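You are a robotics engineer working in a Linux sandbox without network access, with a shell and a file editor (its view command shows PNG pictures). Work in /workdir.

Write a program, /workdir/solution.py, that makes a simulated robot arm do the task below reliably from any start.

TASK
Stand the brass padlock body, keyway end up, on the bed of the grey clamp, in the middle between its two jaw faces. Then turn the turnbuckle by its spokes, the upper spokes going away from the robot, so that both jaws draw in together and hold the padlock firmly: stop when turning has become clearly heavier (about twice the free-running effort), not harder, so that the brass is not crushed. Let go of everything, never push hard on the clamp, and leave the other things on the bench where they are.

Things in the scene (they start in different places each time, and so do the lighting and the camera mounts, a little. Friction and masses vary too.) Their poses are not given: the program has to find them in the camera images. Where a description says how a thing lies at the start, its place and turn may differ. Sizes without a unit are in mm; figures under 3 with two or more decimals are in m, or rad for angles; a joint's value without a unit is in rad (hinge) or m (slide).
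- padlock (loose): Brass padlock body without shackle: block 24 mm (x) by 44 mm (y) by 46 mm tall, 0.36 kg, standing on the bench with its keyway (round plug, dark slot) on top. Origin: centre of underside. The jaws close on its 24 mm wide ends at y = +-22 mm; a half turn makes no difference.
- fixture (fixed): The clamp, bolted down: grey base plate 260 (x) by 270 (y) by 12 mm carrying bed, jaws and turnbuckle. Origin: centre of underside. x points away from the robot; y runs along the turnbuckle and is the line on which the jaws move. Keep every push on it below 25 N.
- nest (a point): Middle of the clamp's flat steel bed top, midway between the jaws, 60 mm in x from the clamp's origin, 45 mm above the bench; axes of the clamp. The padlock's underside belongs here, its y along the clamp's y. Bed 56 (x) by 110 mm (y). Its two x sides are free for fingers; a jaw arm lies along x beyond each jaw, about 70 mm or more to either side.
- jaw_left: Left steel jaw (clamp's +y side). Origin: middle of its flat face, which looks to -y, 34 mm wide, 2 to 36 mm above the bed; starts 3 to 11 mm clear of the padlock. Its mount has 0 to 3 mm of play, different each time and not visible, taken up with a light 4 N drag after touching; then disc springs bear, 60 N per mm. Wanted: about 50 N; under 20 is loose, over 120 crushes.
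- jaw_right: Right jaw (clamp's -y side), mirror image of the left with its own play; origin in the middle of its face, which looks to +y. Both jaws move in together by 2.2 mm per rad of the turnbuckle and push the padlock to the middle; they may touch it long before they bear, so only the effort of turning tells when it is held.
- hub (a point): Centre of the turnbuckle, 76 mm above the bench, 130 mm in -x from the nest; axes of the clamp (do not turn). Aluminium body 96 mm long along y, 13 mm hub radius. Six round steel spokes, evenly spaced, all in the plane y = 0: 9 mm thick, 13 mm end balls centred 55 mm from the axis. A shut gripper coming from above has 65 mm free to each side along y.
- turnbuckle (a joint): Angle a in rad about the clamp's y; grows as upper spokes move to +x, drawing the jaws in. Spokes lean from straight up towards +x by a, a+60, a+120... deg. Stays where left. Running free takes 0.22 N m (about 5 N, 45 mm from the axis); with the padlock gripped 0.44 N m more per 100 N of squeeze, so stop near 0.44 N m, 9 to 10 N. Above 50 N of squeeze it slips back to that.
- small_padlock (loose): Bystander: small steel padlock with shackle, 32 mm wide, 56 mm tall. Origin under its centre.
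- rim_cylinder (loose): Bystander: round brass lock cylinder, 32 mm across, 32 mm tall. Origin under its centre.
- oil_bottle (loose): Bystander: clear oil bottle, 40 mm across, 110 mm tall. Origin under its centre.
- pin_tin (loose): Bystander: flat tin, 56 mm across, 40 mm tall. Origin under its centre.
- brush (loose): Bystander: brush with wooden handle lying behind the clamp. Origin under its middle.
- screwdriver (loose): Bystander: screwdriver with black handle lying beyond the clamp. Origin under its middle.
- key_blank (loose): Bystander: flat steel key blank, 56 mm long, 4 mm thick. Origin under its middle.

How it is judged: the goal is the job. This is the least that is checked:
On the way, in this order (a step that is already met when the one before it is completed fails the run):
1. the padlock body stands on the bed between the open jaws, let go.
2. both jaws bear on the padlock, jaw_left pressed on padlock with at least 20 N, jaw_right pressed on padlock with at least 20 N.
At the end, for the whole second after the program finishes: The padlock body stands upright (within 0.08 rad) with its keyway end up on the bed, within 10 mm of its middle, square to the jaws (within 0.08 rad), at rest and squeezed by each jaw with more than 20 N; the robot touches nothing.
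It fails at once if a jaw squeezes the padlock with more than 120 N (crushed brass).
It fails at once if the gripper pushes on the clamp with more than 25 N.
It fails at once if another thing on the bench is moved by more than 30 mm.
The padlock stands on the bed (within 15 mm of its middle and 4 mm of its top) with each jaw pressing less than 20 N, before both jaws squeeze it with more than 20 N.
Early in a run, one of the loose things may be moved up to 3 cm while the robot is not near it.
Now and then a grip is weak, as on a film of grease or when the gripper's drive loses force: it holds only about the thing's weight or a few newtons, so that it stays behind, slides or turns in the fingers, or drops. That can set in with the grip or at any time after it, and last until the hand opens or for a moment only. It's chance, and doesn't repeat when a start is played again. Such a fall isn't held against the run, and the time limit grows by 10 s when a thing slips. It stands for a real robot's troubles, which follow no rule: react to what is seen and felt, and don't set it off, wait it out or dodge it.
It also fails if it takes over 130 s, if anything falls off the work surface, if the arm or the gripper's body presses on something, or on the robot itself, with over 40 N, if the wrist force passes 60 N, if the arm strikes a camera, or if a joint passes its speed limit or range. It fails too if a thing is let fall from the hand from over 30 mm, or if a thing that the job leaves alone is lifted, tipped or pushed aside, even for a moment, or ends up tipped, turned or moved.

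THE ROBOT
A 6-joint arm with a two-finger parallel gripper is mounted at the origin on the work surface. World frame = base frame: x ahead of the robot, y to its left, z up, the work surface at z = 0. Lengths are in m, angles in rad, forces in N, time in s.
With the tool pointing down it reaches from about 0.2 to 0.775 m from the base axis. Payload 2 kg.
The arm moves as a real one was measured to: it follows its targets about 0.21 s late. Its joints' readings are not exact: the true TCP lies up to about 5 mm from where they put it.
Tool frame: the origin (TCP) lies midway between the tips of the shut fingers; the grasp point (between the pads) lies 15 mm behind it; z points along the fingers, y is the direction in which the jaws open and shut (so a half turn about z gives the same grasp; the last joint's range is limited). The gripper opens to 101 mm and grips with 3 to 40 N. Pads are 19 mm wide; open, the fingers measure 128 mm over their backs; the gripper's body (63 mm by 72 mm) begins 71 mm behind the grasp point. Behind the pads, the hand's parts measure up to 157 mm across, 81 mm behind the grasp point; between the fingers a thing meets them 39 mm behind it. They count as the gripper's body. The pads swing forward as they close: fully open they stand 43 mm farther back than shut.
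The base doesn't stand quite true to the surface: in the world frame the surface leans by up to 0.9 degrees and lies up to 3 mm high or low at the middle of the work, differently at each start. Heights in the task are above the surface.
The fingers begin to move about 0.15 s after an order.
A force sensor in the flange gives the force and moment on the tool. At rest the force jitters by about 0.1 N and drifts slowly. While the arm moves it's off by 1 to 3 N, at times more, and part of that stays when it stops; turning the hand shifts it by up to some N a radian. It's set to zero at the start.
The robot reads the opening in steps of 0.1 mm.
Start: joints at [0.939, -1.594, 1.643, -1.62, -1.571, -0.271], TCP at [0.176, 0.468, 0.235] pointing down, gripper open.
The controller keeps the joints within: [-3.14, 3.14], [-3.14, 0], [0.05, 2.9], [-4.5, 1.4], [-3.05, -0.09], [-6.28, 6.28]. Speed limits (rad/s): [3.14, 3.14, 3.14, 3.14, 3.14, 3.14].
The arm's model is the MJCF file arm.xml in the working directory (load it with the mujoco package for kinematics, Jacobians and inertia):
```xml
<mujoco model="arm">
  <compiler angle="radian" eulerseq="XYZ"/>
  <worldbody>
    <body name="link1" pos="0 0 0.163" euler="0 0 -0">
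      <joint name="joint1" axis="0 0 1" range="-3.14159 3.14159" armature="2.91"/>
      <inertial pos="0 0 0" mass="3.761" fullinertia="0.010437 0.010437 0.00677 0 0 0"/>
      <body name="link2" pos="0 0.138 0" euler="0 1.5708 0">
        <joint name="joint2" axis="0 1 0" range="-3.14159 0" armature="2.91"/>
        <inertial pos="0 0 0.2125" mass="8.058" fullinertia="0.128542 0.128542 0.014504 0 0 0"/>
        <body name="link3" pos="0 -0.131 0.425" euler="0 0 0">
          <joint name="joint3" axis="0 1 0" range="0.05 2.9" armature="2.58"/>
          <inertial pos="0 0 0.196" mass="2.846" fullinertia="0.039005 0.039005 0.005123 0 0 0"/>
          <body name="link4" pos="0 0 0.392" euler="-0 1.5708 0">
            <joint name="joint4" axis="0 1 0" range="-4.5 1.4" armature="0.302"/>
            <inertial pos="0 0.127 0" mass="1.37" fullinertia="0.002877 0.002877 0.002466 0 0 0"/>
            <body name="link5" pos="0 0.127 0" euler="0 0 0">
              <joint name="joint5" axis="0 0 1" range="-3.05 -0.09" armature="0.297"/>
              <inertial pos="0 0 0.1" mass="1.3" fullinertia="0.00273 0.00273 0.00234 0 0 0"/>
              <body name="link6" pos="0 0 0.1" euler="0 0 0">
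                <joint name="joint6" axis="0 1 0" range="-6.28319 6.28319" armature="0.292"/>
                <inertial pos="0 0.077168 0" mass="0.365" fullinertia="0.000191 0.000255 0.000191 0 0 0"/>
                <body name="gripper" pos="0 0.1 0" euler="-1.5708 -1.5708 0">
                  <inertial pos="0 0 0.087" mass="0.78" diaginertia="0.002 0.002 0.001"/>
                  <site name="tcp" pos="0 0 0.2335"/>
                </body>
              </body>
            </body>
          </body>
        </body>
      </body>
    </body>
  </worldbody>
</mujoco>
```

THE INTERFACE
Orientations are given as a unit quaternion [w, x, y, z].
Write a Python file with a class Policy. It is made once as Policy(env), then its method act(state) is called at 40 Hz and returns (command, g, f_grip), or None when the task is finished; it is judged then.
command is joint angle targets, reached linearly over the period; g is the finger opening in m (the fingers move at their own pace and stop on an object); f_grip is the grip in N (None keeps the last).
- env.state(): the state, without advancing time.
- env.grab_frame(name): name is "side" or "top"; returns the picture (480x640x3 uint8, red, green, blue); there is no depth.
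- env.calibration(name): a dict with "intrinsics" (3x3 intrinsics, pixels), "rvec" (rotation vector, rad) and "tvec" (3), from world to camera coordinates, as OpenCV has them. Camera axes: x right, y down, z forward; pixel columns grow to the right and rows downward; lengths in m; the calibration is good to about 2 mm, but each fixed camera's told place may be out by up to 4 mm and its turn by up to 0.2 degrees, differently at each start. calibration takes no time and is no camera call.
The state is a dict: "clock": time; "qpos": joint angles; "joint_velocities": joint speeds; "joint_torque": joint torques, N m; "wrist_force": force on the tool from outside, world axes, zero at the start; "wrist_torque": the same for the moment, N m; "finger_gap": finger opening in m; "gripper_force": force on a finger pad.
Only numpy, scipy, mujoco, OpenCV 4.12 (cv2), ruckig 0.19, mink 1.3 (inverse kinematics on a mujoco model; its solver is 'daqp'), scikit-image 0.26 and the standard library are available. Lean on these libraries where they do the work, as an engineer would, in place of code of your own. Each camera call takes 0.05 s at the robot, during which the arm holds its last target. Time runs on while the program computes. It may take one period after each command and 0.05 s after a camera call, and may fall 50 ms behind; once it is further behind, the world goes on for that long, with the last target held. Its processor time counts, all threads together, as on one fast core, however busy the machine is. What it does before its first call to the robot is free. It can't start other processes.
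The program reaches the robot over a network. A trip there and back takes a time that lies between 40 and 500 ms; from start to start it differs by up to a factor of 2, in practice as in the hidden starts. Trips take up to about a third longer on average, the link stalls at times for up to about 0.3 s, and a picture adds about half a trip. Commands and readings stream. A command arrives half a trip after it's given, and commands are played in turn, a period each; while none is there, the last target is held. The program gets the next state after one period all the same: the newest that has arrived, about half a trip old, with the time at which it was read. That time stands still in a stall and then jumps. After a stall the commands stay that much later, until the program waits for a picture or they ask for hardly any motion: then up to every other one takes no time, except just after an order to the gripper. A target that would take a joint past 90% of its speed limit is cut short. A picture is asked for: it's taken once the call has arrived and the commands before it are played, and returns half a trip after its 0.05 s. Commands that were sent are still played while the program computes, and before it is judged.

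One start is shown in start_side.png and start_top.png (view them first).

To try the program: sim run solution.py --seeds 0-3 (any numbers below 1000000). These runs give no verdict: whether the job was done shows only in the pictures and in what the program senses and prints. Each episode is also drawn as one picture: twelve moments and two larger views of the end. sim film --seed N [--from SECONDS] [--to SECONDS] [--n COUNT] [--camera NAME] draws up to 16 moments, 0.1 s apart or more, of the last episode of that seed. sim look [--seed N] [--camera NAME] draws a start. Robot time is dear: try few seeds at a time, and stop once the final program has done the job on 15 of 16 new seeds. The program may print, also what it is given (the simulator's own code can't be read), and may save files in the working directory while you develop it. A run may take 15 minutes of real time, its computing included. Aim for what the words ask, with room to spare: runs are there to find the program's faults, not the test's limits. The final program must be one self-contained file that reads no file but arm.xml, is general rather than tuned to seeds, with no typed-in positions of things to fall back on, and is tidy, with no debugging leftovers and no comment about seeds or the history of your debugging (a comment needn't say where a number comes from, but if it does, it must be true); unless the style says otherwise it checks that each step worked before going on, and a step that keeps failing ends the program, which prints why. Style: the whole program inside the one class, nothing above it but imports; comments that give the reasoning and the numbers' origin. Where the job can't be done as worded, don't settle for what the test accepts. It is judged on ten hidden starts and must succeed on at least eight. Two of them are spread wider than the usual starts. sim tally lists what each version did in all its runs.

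View /workdir/start_side.png

View /workdir/start_top.png

```bash
cd /workdir; ls -la; cat arm.xml | head -5; sim --help; nproc; python -V
```

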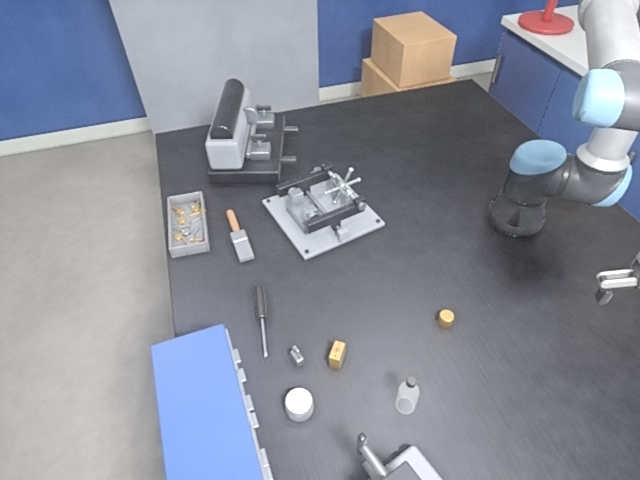

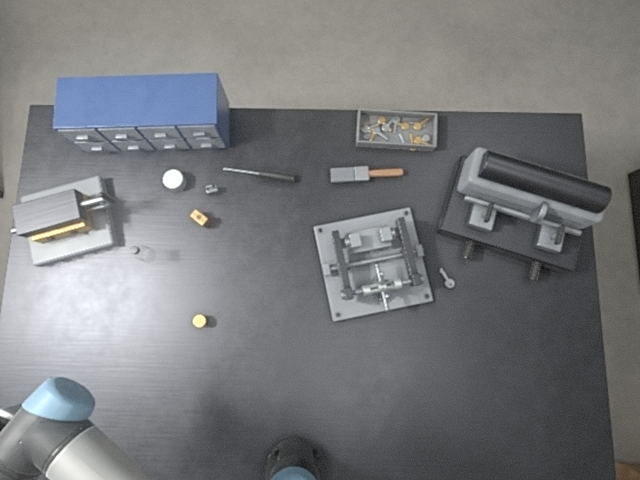

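```text
total 792
drwxr-xr-x  3 agent agent   4096 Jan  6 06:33 .
drwxr-xr-x 23 root  root    4096 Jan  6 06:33 ..
-rw-r--r--  1 agent agent   1909 Jan  1  1970 arm.xml
drwxr-xr-x  2 agent agent   4096 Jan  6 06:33 pics
-rw-r--r--  1 agent agent 384013 Jan  1  1970 start_side.png
-rw-r--r--  1 agent agent 406178 Jan  1  1970 start_top.png
<mujoco model="arm">
  <compiler angle="radian" eulerseq="XYZ"/>
  <worldbody>
    <body name="link1" pos="0 0 0.163" euler="0 0 -0">
      <joint name="joint1" axis="0 0 1" range="-3.14159 3.14159" armature="2.91"/>
usage: sim [-h] {run,look,film,tally} ...

positional arguments:
  {run,look,film,tally}

options:
  -h, --help            show this help message and exit
4
Python 3.13.15
```

```bash
cd /workdir; sim run --help; sim look --help; sim film --help; ls pics; python -c "
import cv2
a=cv2.imread('start_top.png');b=cv2.imread('start_side.png')
A=cv2.resize(a[195:335,305:445],None,fx=6,fy=6,interpolation=cv2.INTER_CUBIC)
B=cv2.resize(b[140:280,250:390],None,fx=6,fy=6,interpolation=cv2.INTER_CUBIC)
cv2.imwrite('/tmp/z.png',cv2.hconcat([A,B]))"
```

View /tmp/z.png

```text
usage: sim run [-h] [--seeds SEEDS] [--film] program

positional arguments:
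  program

options:
  -h, --help     show this help message and exit
  --seeds SEEDS
  --film
usage: sim look [-h] [--seed SEED] [--camera CAMERA]

options:
  -h, --help       show this help message and exit
  --seed SEED
  --camera CAMERA
usage: sim film [-h] [--seed SEED] [--from START] [--to STOP] [--n N]
                [--camera CAMERA]

options:
  -h, --help       show this help message and exit
  --seed SEED
  --from START
  --to STOP
  --n N
  --camera CAMERA
```

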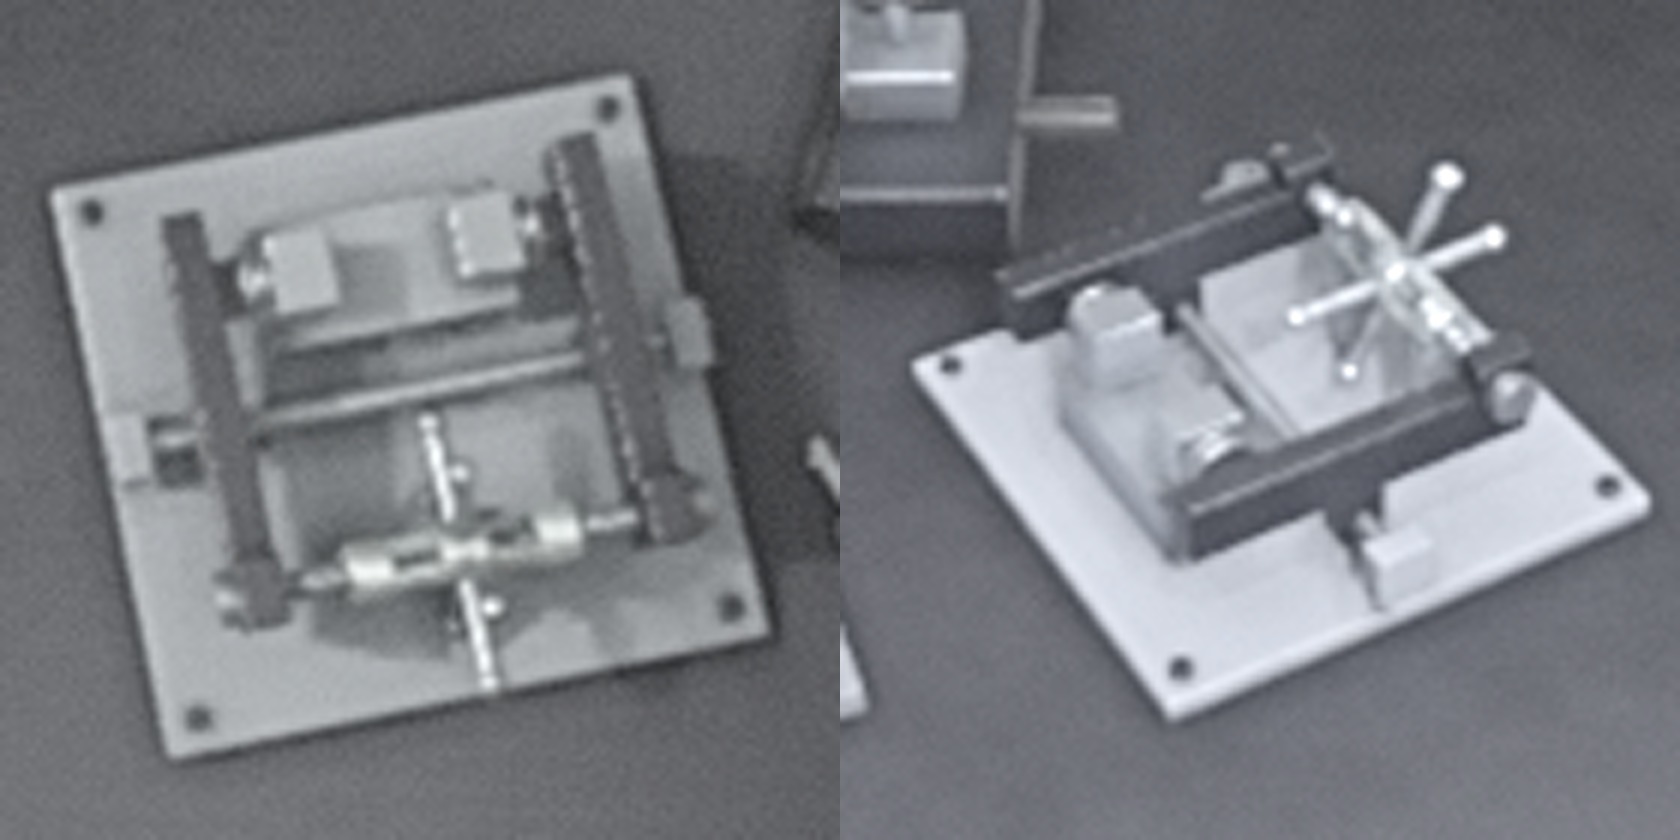

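```bash
cd /workdir; mkdir -p data; cat > cap.py <<'E'
import numpy as np, pickle, time, os
class Policy:
    def __init__(s, env):
        s.env=env
        d={}
        s0=env.state(); print(s0)
        for n in ("top","side"):
            d[n]=[env.grab_frame(n) for _ in range(2)]; d[n+"_cal"]=env.calibration(n)
            print(n, env.state()["clock"], d[n+"_cal"])
        k=len(os.listdir("data"))
        pickle.dump(d,open("data/cap_%d.pkl"%time.time_ns(),"wb"))
    def act(s, st):
        return None
E
time sim run cap.py --seeds 0-1; ls data pics
```

```text
seed 0: ran (3.48 s)
  peaks (forces smoothed over 0.04 s; joint_speed as a share of its limit): {'wrist_N': 0.02, 'joint_speed': 0.0}
  printed:
    {'clock': 0.0, 'qpos': array([ 0.9387  , -1.5939  ,  1.6434  , -1.6203  , -1.5708  , -0.271308]), 'joint_velocities': array([ 3.26380070e-04, -2.27031430e-04, -1.04811069e-03,  4.77187901e-05,
           -5.37189856e-04,  1.36325972e-04]), 'joint_torque': array([-1.05344768e-02, -2.18939478e+01, -2.24845213e+01, -2.38412342e+00,
           -3.47562940e-03,  1.69660497e-03]), 'wrist_force': array([0., 0., 0.]), 'wrist_torque': array([-3.17251912e-05, -4.46383576e-04,  2.70022067e-04]), 'gripper_force': 0.0, 'finger_gap': 0.1008}
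    top 0.9167 {'intrinsics': array([[445.23592083,   0.        , 315.71539342],
           [  0.        , 445.23592083, 238.37866736],
           [  0.        ,   0.        ,   1.        ]]), 'rvec': array([ 2.08474671, -2.13961333,  0.20434457]), 'tvec': array([-0.02321085,  0.59752381,  1.0981456 ])}
    side 2.0083 {'intrinsics': array([[452.2224225 ,   0.        , 321.97444455],
           [  0.        , 452.2224225 , 239.82680808],
           [  0.        ,   0.        ,   1.        ]]), 'rvec': array([ 0.31177961,  2.79476226, -1.15178101]), 'tvec': array([ 0.58758621, -0.00910795,  1.27109059])}
seed 1: ran (3.67 s)
  peaks (forces smoothed over 0.04 s; joint_speed as a share of its limit): {'wrist_N': 0.03, 'joint_speed': 0.0}
  printed:
    {'clock': 0.0, 'qpos': array([ 0.9387  , -1.5939  ,  1.6434  , -1.6203  , -1.5708  , -0.271296]), 'joint_velocities': array([-1.42333560e-04,  4.44669476e-04, -7.10870062e-04, -6.28138314e-07,
            6.27320340e-04,  6.07915166e-04]), 'joint_torque': array([-3.40536027e-01, -2.12889992e+01, -2.25226909e+01, -2.40864929e+00,
           -6.64021542e-03,  3.87799976e-03]), 'wrist_force': array([0., 0., 0.]), 'wrist_torque': array([0.00517384, 0.00344903, 0.00194956]), 'gripper_force': 0.0, 'finger_gap': 0.1008}
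    top 0.9833 {'intrinsics': array([[445.23592083,   0.        , 315.71539342],
           [  0.        , 445.23592083, 238.37866736],
           [  0.        ,   0.        ,   1.        ]]), 'rvec': array([ 2.07225401, -2.16072591,  0.20578503]), 'tvec': array([-6.62963496e-04,  5.96791589e-01,  1.12276297e+00])}
    side 2.1583 {'intrinsics': array([[452.2224225 ,   0.        , 321.97444455],
           [  0.        , 452.2224225 , 239.82680808],
           [  0.        ,   0.        ,   1.        ]]), 'rvec': array([ 0.37189993,  2.78977808, -1.16110658]), 'tvec': array([ 0.57901031, -0.04242831,  1.29520161])}
2 run
data:
cap_1799217225631649186.pkl
cap_1799217225791898751.pkl

pics:

real	0m9.334s
user	0m0.036s
sys	0m0.017s
```

```bash
cd /workdir; sim run cap.py --seeds 2-15 | grep -E "^seed|^    (top|side)" | cut -c1-30; ls data pics . ; cat > ld.py <<'E'
import pickle,glob,cv2,numpy as np
D=[pickle.load(open(f,'rb')) for f in sorted(glob.glob('/workdir/data/cap_*.pkl'))]
E
python -c "
from ld import *
for n in ('top','side'):
  cv2.imwrite('/tmp/%s.png'%n,cv2.vconcat([cv2.hconcat([cv2.resize(D[i*4+j][n][0][:,:,::-1],None,fx=.75,fy=.75,interpolation=cv2.INTER_AREA) for j in range(4)]) for i in range(4)]))
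  for d in D:
    c=d[n+'_cal'];R=cv2.Rodrigues(c['rvec'])[0];print(n,(-R.T@c['tvec']).round(3),R[2].round(3))
"
```

View /tmp/top.png

View /tmp/side.png

```text
seed 2: ran (2.84 s)
    top 0.6667 {'intrinsics': 
    side 1.4167 {'intrinsics':
seed 3: ran (2.74 s)
    top 0.6167 {'intrinsics': 
    side 1.3417 {'intrinsics':
seed 4: ran (3.02 s)
    top 0.7167 {'intrinsics': 
    side 1.5917 {'intrinsics':
seed 5: ran (2.73 s)
    top 0.6 {'intrinsics': arr
    side 1.3333 {'intrinsics':
seed 6: ran (3.61 s)
    top 0.9167 {'intrinsics': 
    side 2.15 {'intrinsics': a
seed 7: ran (3.71 s)
    top 0.9917 {'intrinsics': 
    side 2.225 {'intrinsics': 
seed 8: ran (3.13 s)
    top 0.8167 {'intrinsics': 
    side 1.6917 {'intrinsics':
seed 9: ran (3.07 s)
    top 0.725 {'intrinsics': a
    side 1.625 {'intrinsics': 
seed 10: ran (3.03 s)
    top 0.725 {'intrinsics': a
    side 1.6167 {'intrinsics':
seed 11: ran (3.28 s)
    top 0.8333 {'intrinsics': 
    side 1.8333 {'intrinsics':
seed 12: ran (3.41 s)
    top 0.9083 {'intrinsics': 
    side 1.9583 {'intrinsics':
seed 13: ran (3.65 s)
    top 1.0333 {'intrinsics': 
    side 2.1583 {'intrinsics':
seed 14: ran (3.39 s)
    top 0.925 {'intrinsics': a
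    side 1.9333 {'intrinsics':
seed 15: ran (2.84 s)
    top 0.6583 {'intrinsics': 
    side 1.425 {'intrinsics': 
.:
arm.xml
cap.py
data
pics
start_side.png
start_top.png

data:
cap_1799217225631649186.pkl
cap_1799217225791898751.pkl
cap_1799217242762312874.pkl
cap_1799217242988242982.pkl
cap_1799217243472688993.pkl
cap_1799217244237387448.pkl
cap_1799217251509056433.pkl
cap_1799217251753674845.pkl
cap_1799217251885013057.pkl
cap_1799217254060527741.pkl
cap_1799217260683195881.pkl
cap_1799217261376725097.pkl
cap_1799217261660471964.pkl
cap_1799217264710830785.pkl
cap_1799217268147092223.pkl
cap_1799217268807062996.pkl

pics:
top [ 0.366 -0.045  1.195] [ 0.199  0.005 -0.98 ]
top [ 0.366 -0.024  1.218] [ 0.195 -0.001 -0.981]
top [ 0.357 -0.02   1.217] [ 0.205 -0.015 -0.979]
top [ 0.355 -0.029  1.214] [ 0.188  0.015 -0.982]
top [ 0.36  -0.028  1.206] [ 0.195 -0.006 -0.981]
top [ 0.362 -0.034  1.224] [ 0.2    0.013 -0.98 ]
top [ 0.388 -0.013  1.21 ] [ 0.178 -0.026 -0.984]
top [ 0.339 -0.048  1.198] [ 0.217  0.029 -0.976]
top [ 0.4   -0.042  1.212] [ 0.173  0.002 -0.985]
top [ 0.371 -0.02   1.22 ] [ 0.197 -0.01  -0.98 ]
top [ 0.35  -0.026  1.221] [ 0.204  0.009 -0.979]
top [ 0.399 -0.04   1.228] [ 0.15  -0.002 -0.989]
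top [ 0.358 -0.009  1.207] [ 0.201 -0.022 -0.979]
top [ 0.394 -0.033  1.222] [ 0.166  0.005 -0.986]
top [ 0.372 -0.02   1.21 ] [ 0.173 -0.013 -0.985]
top [ 0.352 -0.034  1.216] [ 0.194  0.017 -0.981]
side [0.792 0.743 0.884] [-0.172 -0.685 -0.708]
side [0.802 0.766 0.886] [-0.182 -0.685 -0.705]
side [0.785 0.758 0.919] [-0.149 -0.679 -0.719]
side [0.758 0.769 0.878] [-0.156 -0.707 -0.69 ]
side [0.776 0.751 0.902] [-0.165 -0.687 -0.707]
side [0.815 0.741 0.902] [-0.209 -0.677 -0.705]
side [0.812 0.755 0.91 ] [-0.189 -0.681 -0.708]
side [0.768 0.734 0.906] [-0.165 -0.66  -0.733]
side [0.802 0.747 0.889] [-0.195 -0.694 -0.693]
side [0.814 0.771 0.891] [-0.179 -0.687 -0.704]
side [0.793 0.753 0.91 ] [-0.19  -0.664 -0.724]
side [0.818 0.763 0.916] [-0.187 -0.681 -0.708]
side [0.767 0.775 0.903] [-0.143 -0.679 -0.72 ]
side [0.786 0.753 0.905] [-0.17  -0.684 -0.709]
side [0.777 0.752 0.889] [-0.16  -0.698 -0.698]
side [0.784 0.751 0.912] [-0.159 -0.673 -0.723]
```

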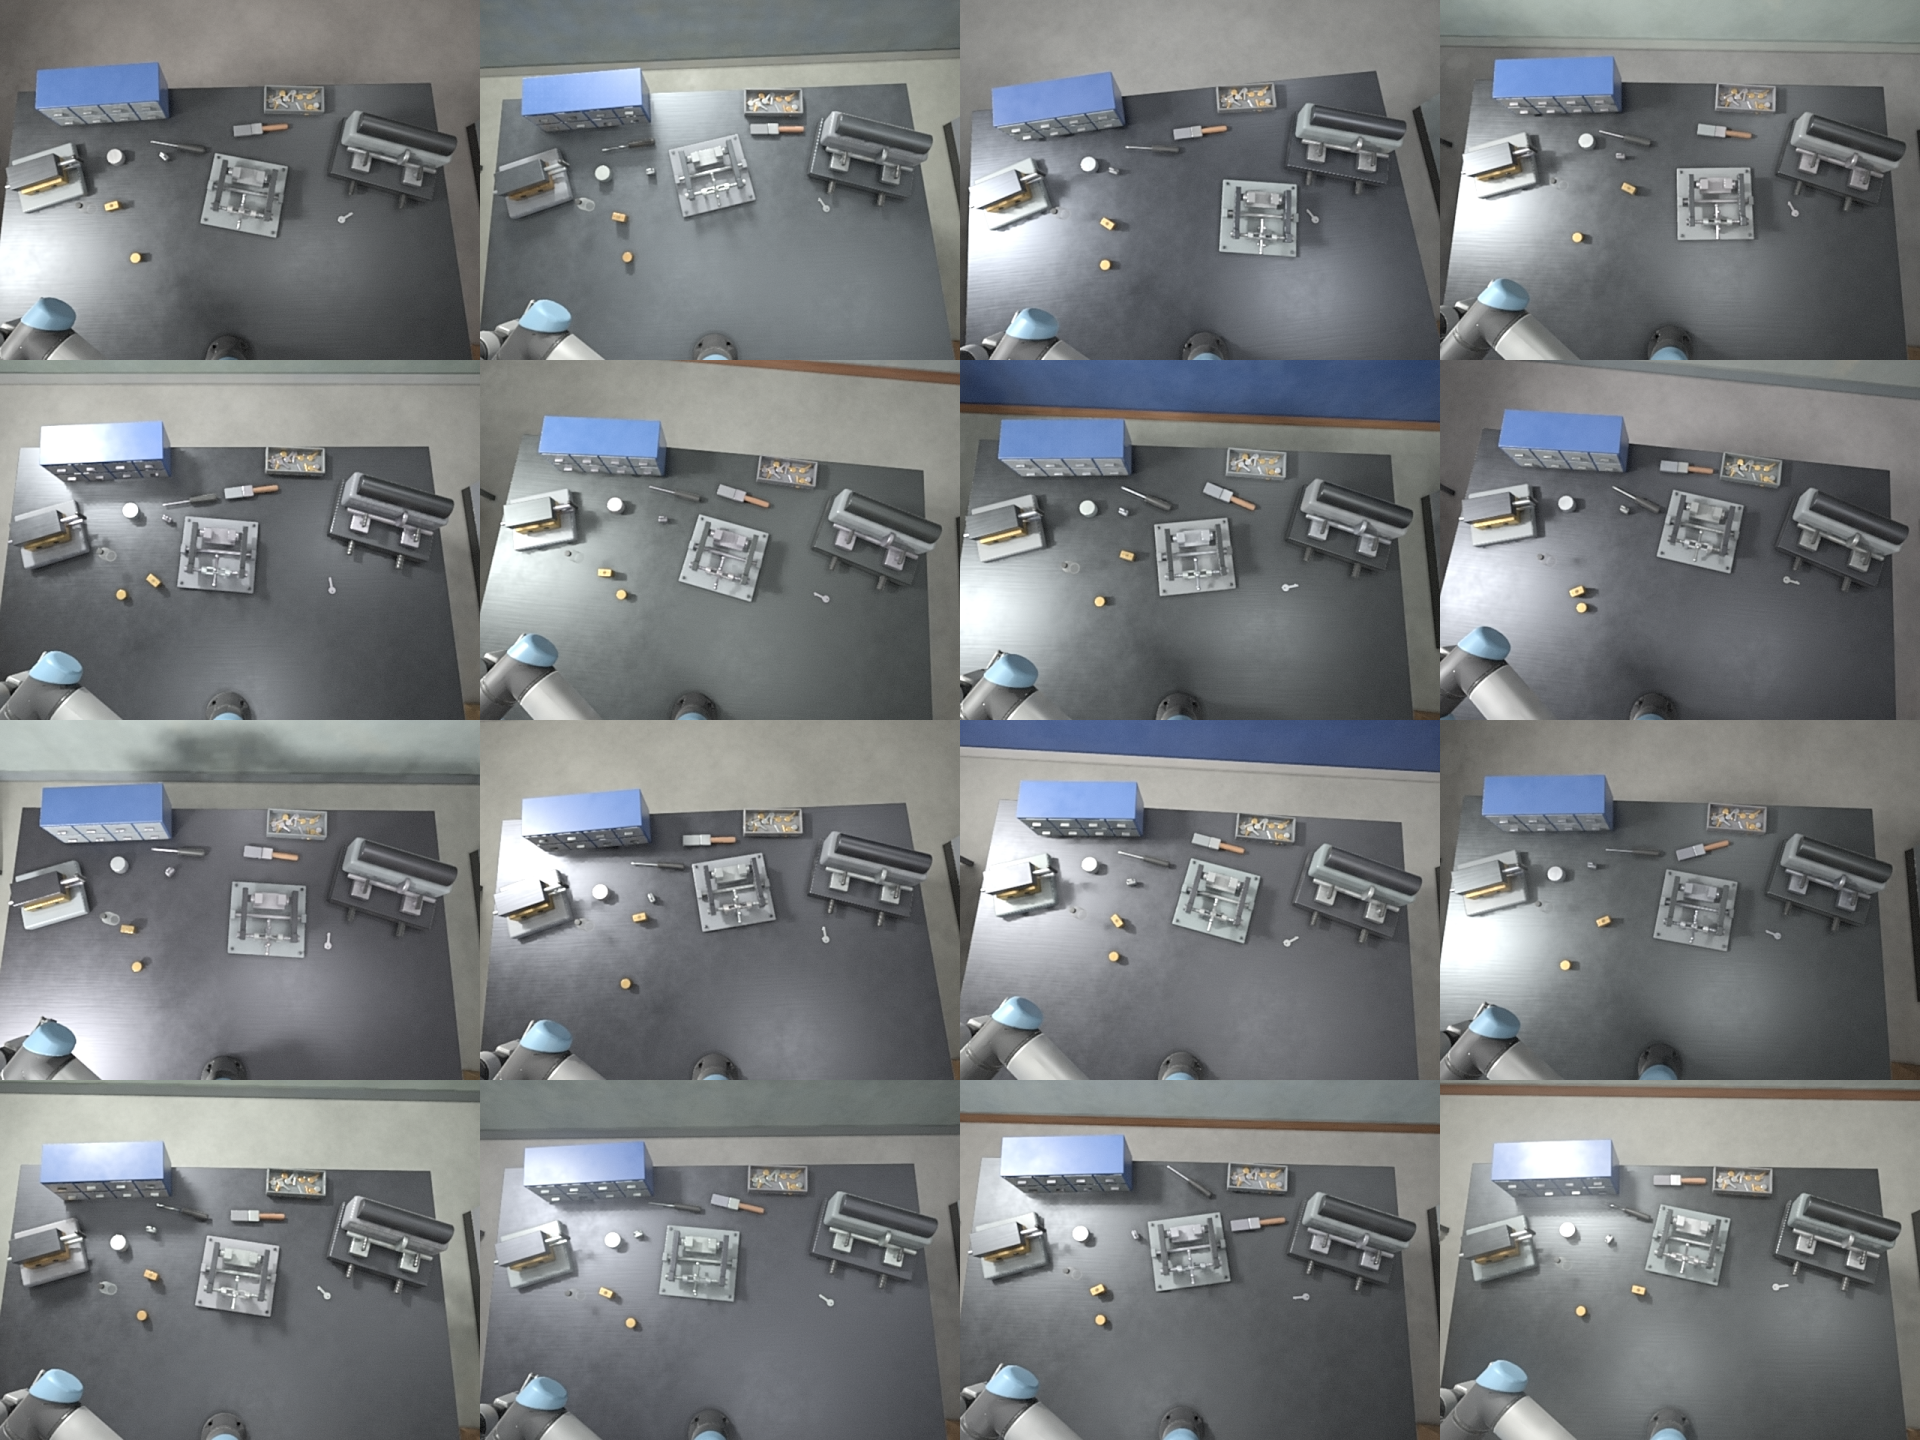

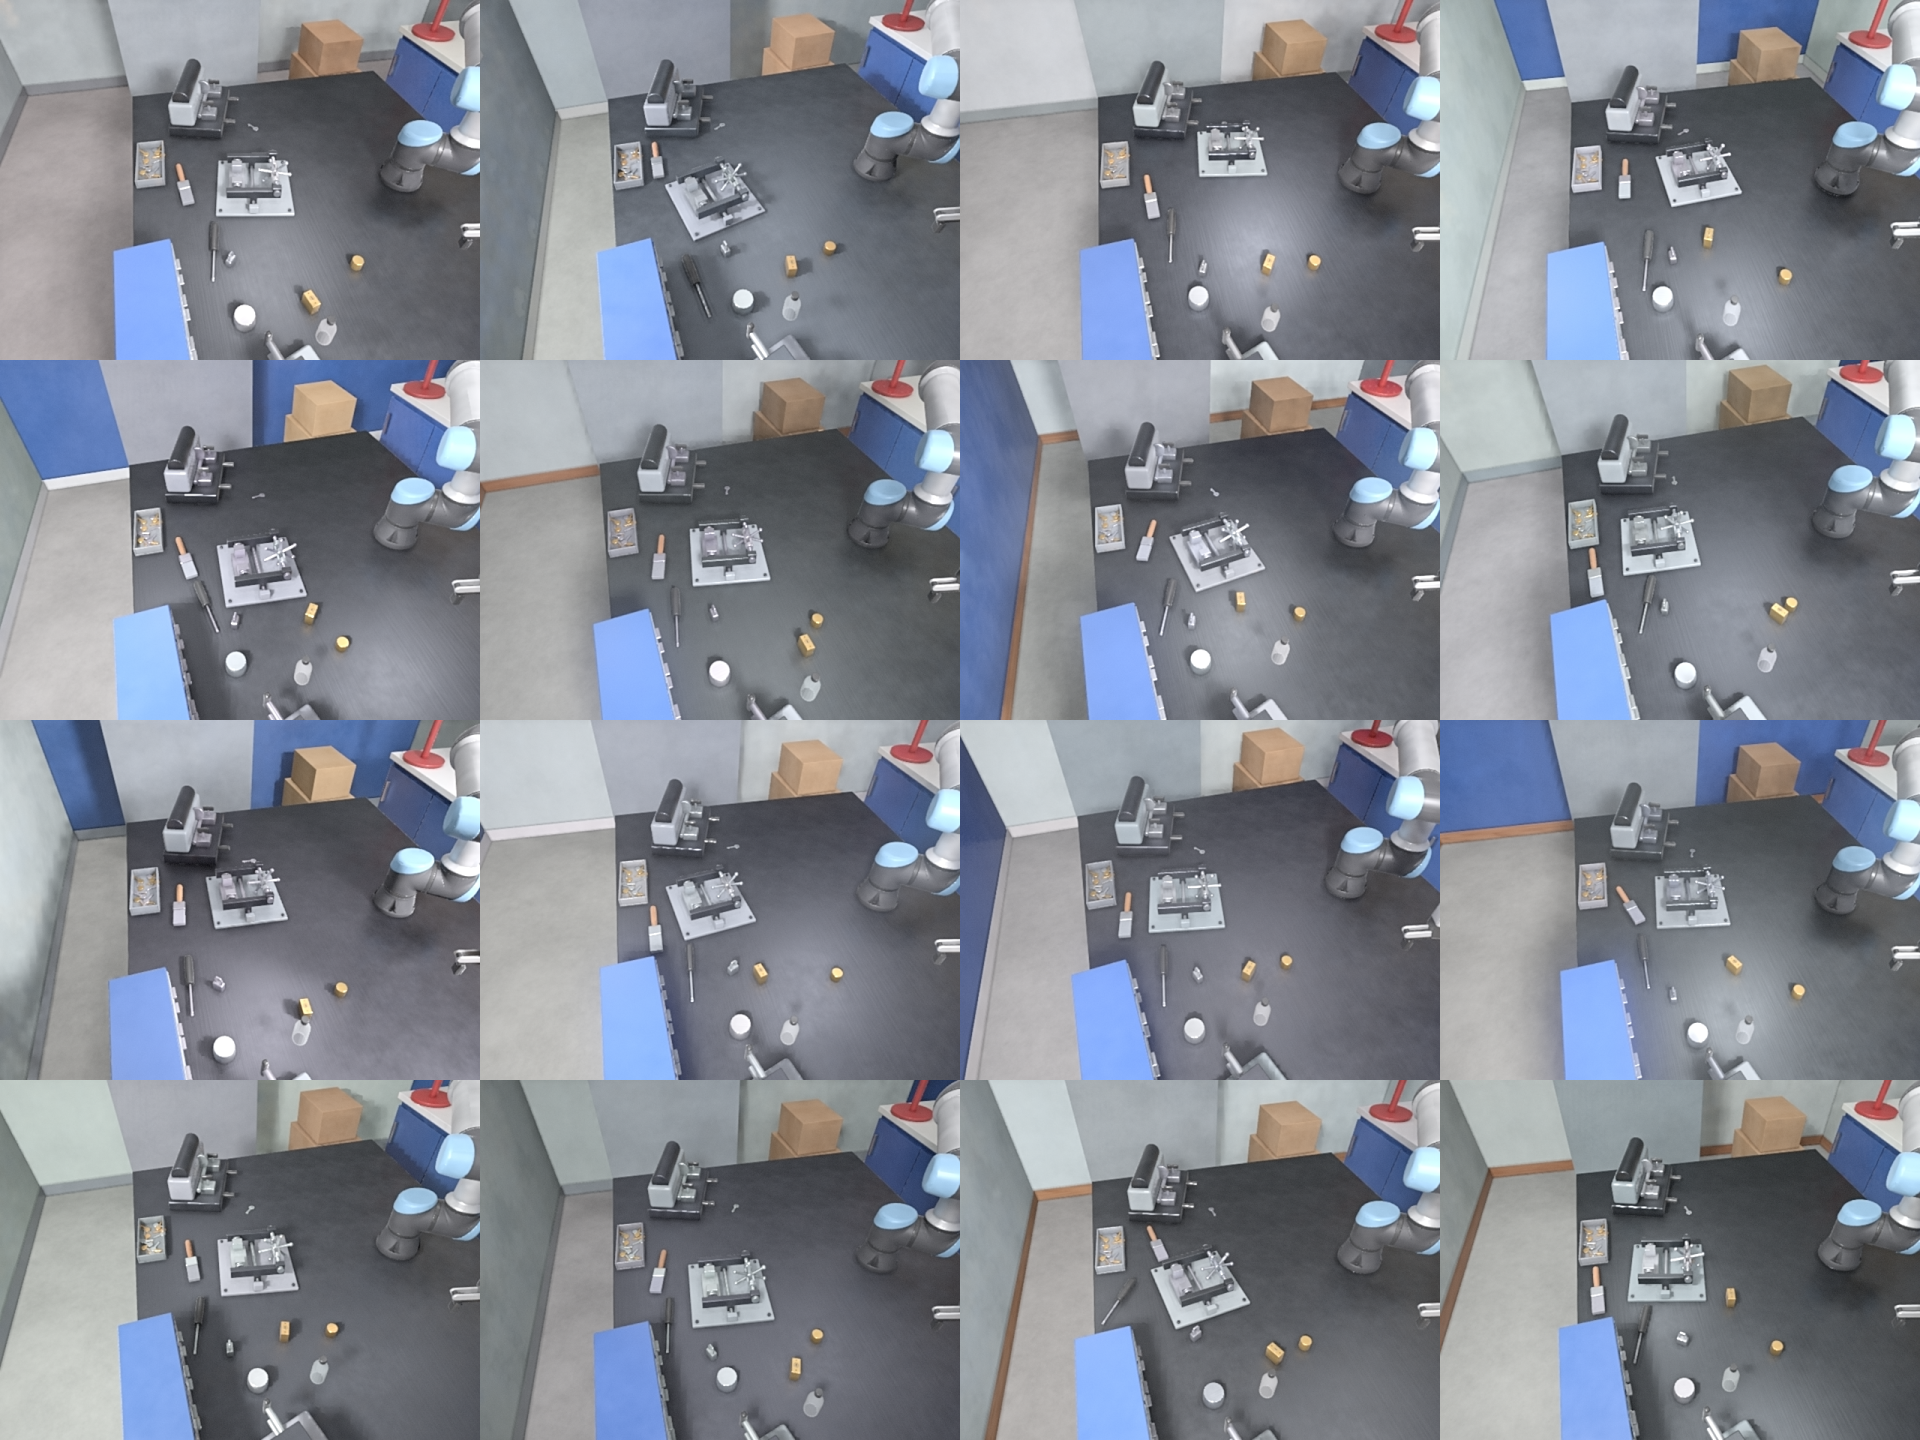

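```bash
cd /workdir; cat >> ld.py <<'E'
def cam(d,n):
    c=d[n+'_cal'];return c['intrinsics'],cv2.Rodrigues(c['rvec'])[0],c['tvec']
def proj(c,P):
    K,R,t=c;p=(np.asarray(P)@R.T+t)@K.T;return p[...,:2]/p[...,2:]
def back(c,uv,z):
    K,R,t=c;o=-R.T@t;r=R.T@np.linalg.solve(K,[*uv,1]);return o+r*(z-o[2])/r[2]
def crop(im,uv,h,s):
    u,v=np.round(uv).astype(int);im=cv2.copyMakeBorder(im,h,h,h,h,0)
    return cv2.resize(im[v:v+2*h,u:u+2*h,::-1],None,fx=s,fy=s,interpolation=cv2.INTER_CUBIC)
E
python -c "
from ld import *
rows=[]
for i,uv in [(0,(150,274)),(7,(183,309)),(8,(170,279)),(2,(196,298))]:
  d=D[i];P=back(cam(d,'top'),uv,.03);print(P)
  t=crop(d['top'][0],uv,40,6);s=crop(d['side'][0],proj(cam(d,'side'),P),40,6)
  f=lambda a:cv2.cvtColor(np.clip((a[...,2].astype(int)-a[...,0])*2+40,0,255).astype('uint8'),cv2.COLOR_GRAY2BGR)
  rows.append(cv2.hconcat([t,f(t),s,f(s)]))
cv2.imwrite('/tmp/z.png',cv2.vconcat(rows))
print(np.std(D[0]['top'][0].astype(float)-D[0]['top'][1])/1.414)
"; sim look --seed 0 --camera foo
```

View /tmp/z.png

```text
[0.51879876 0.40074684 0.03      ]
[0.37430109 0.30854103 0.03      ]
[0.49339214 0.34563212 0.03      ]
[0.47971741 0.29584229 0.03      ]
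2.708553045530248
refused: cameras: side, top
```

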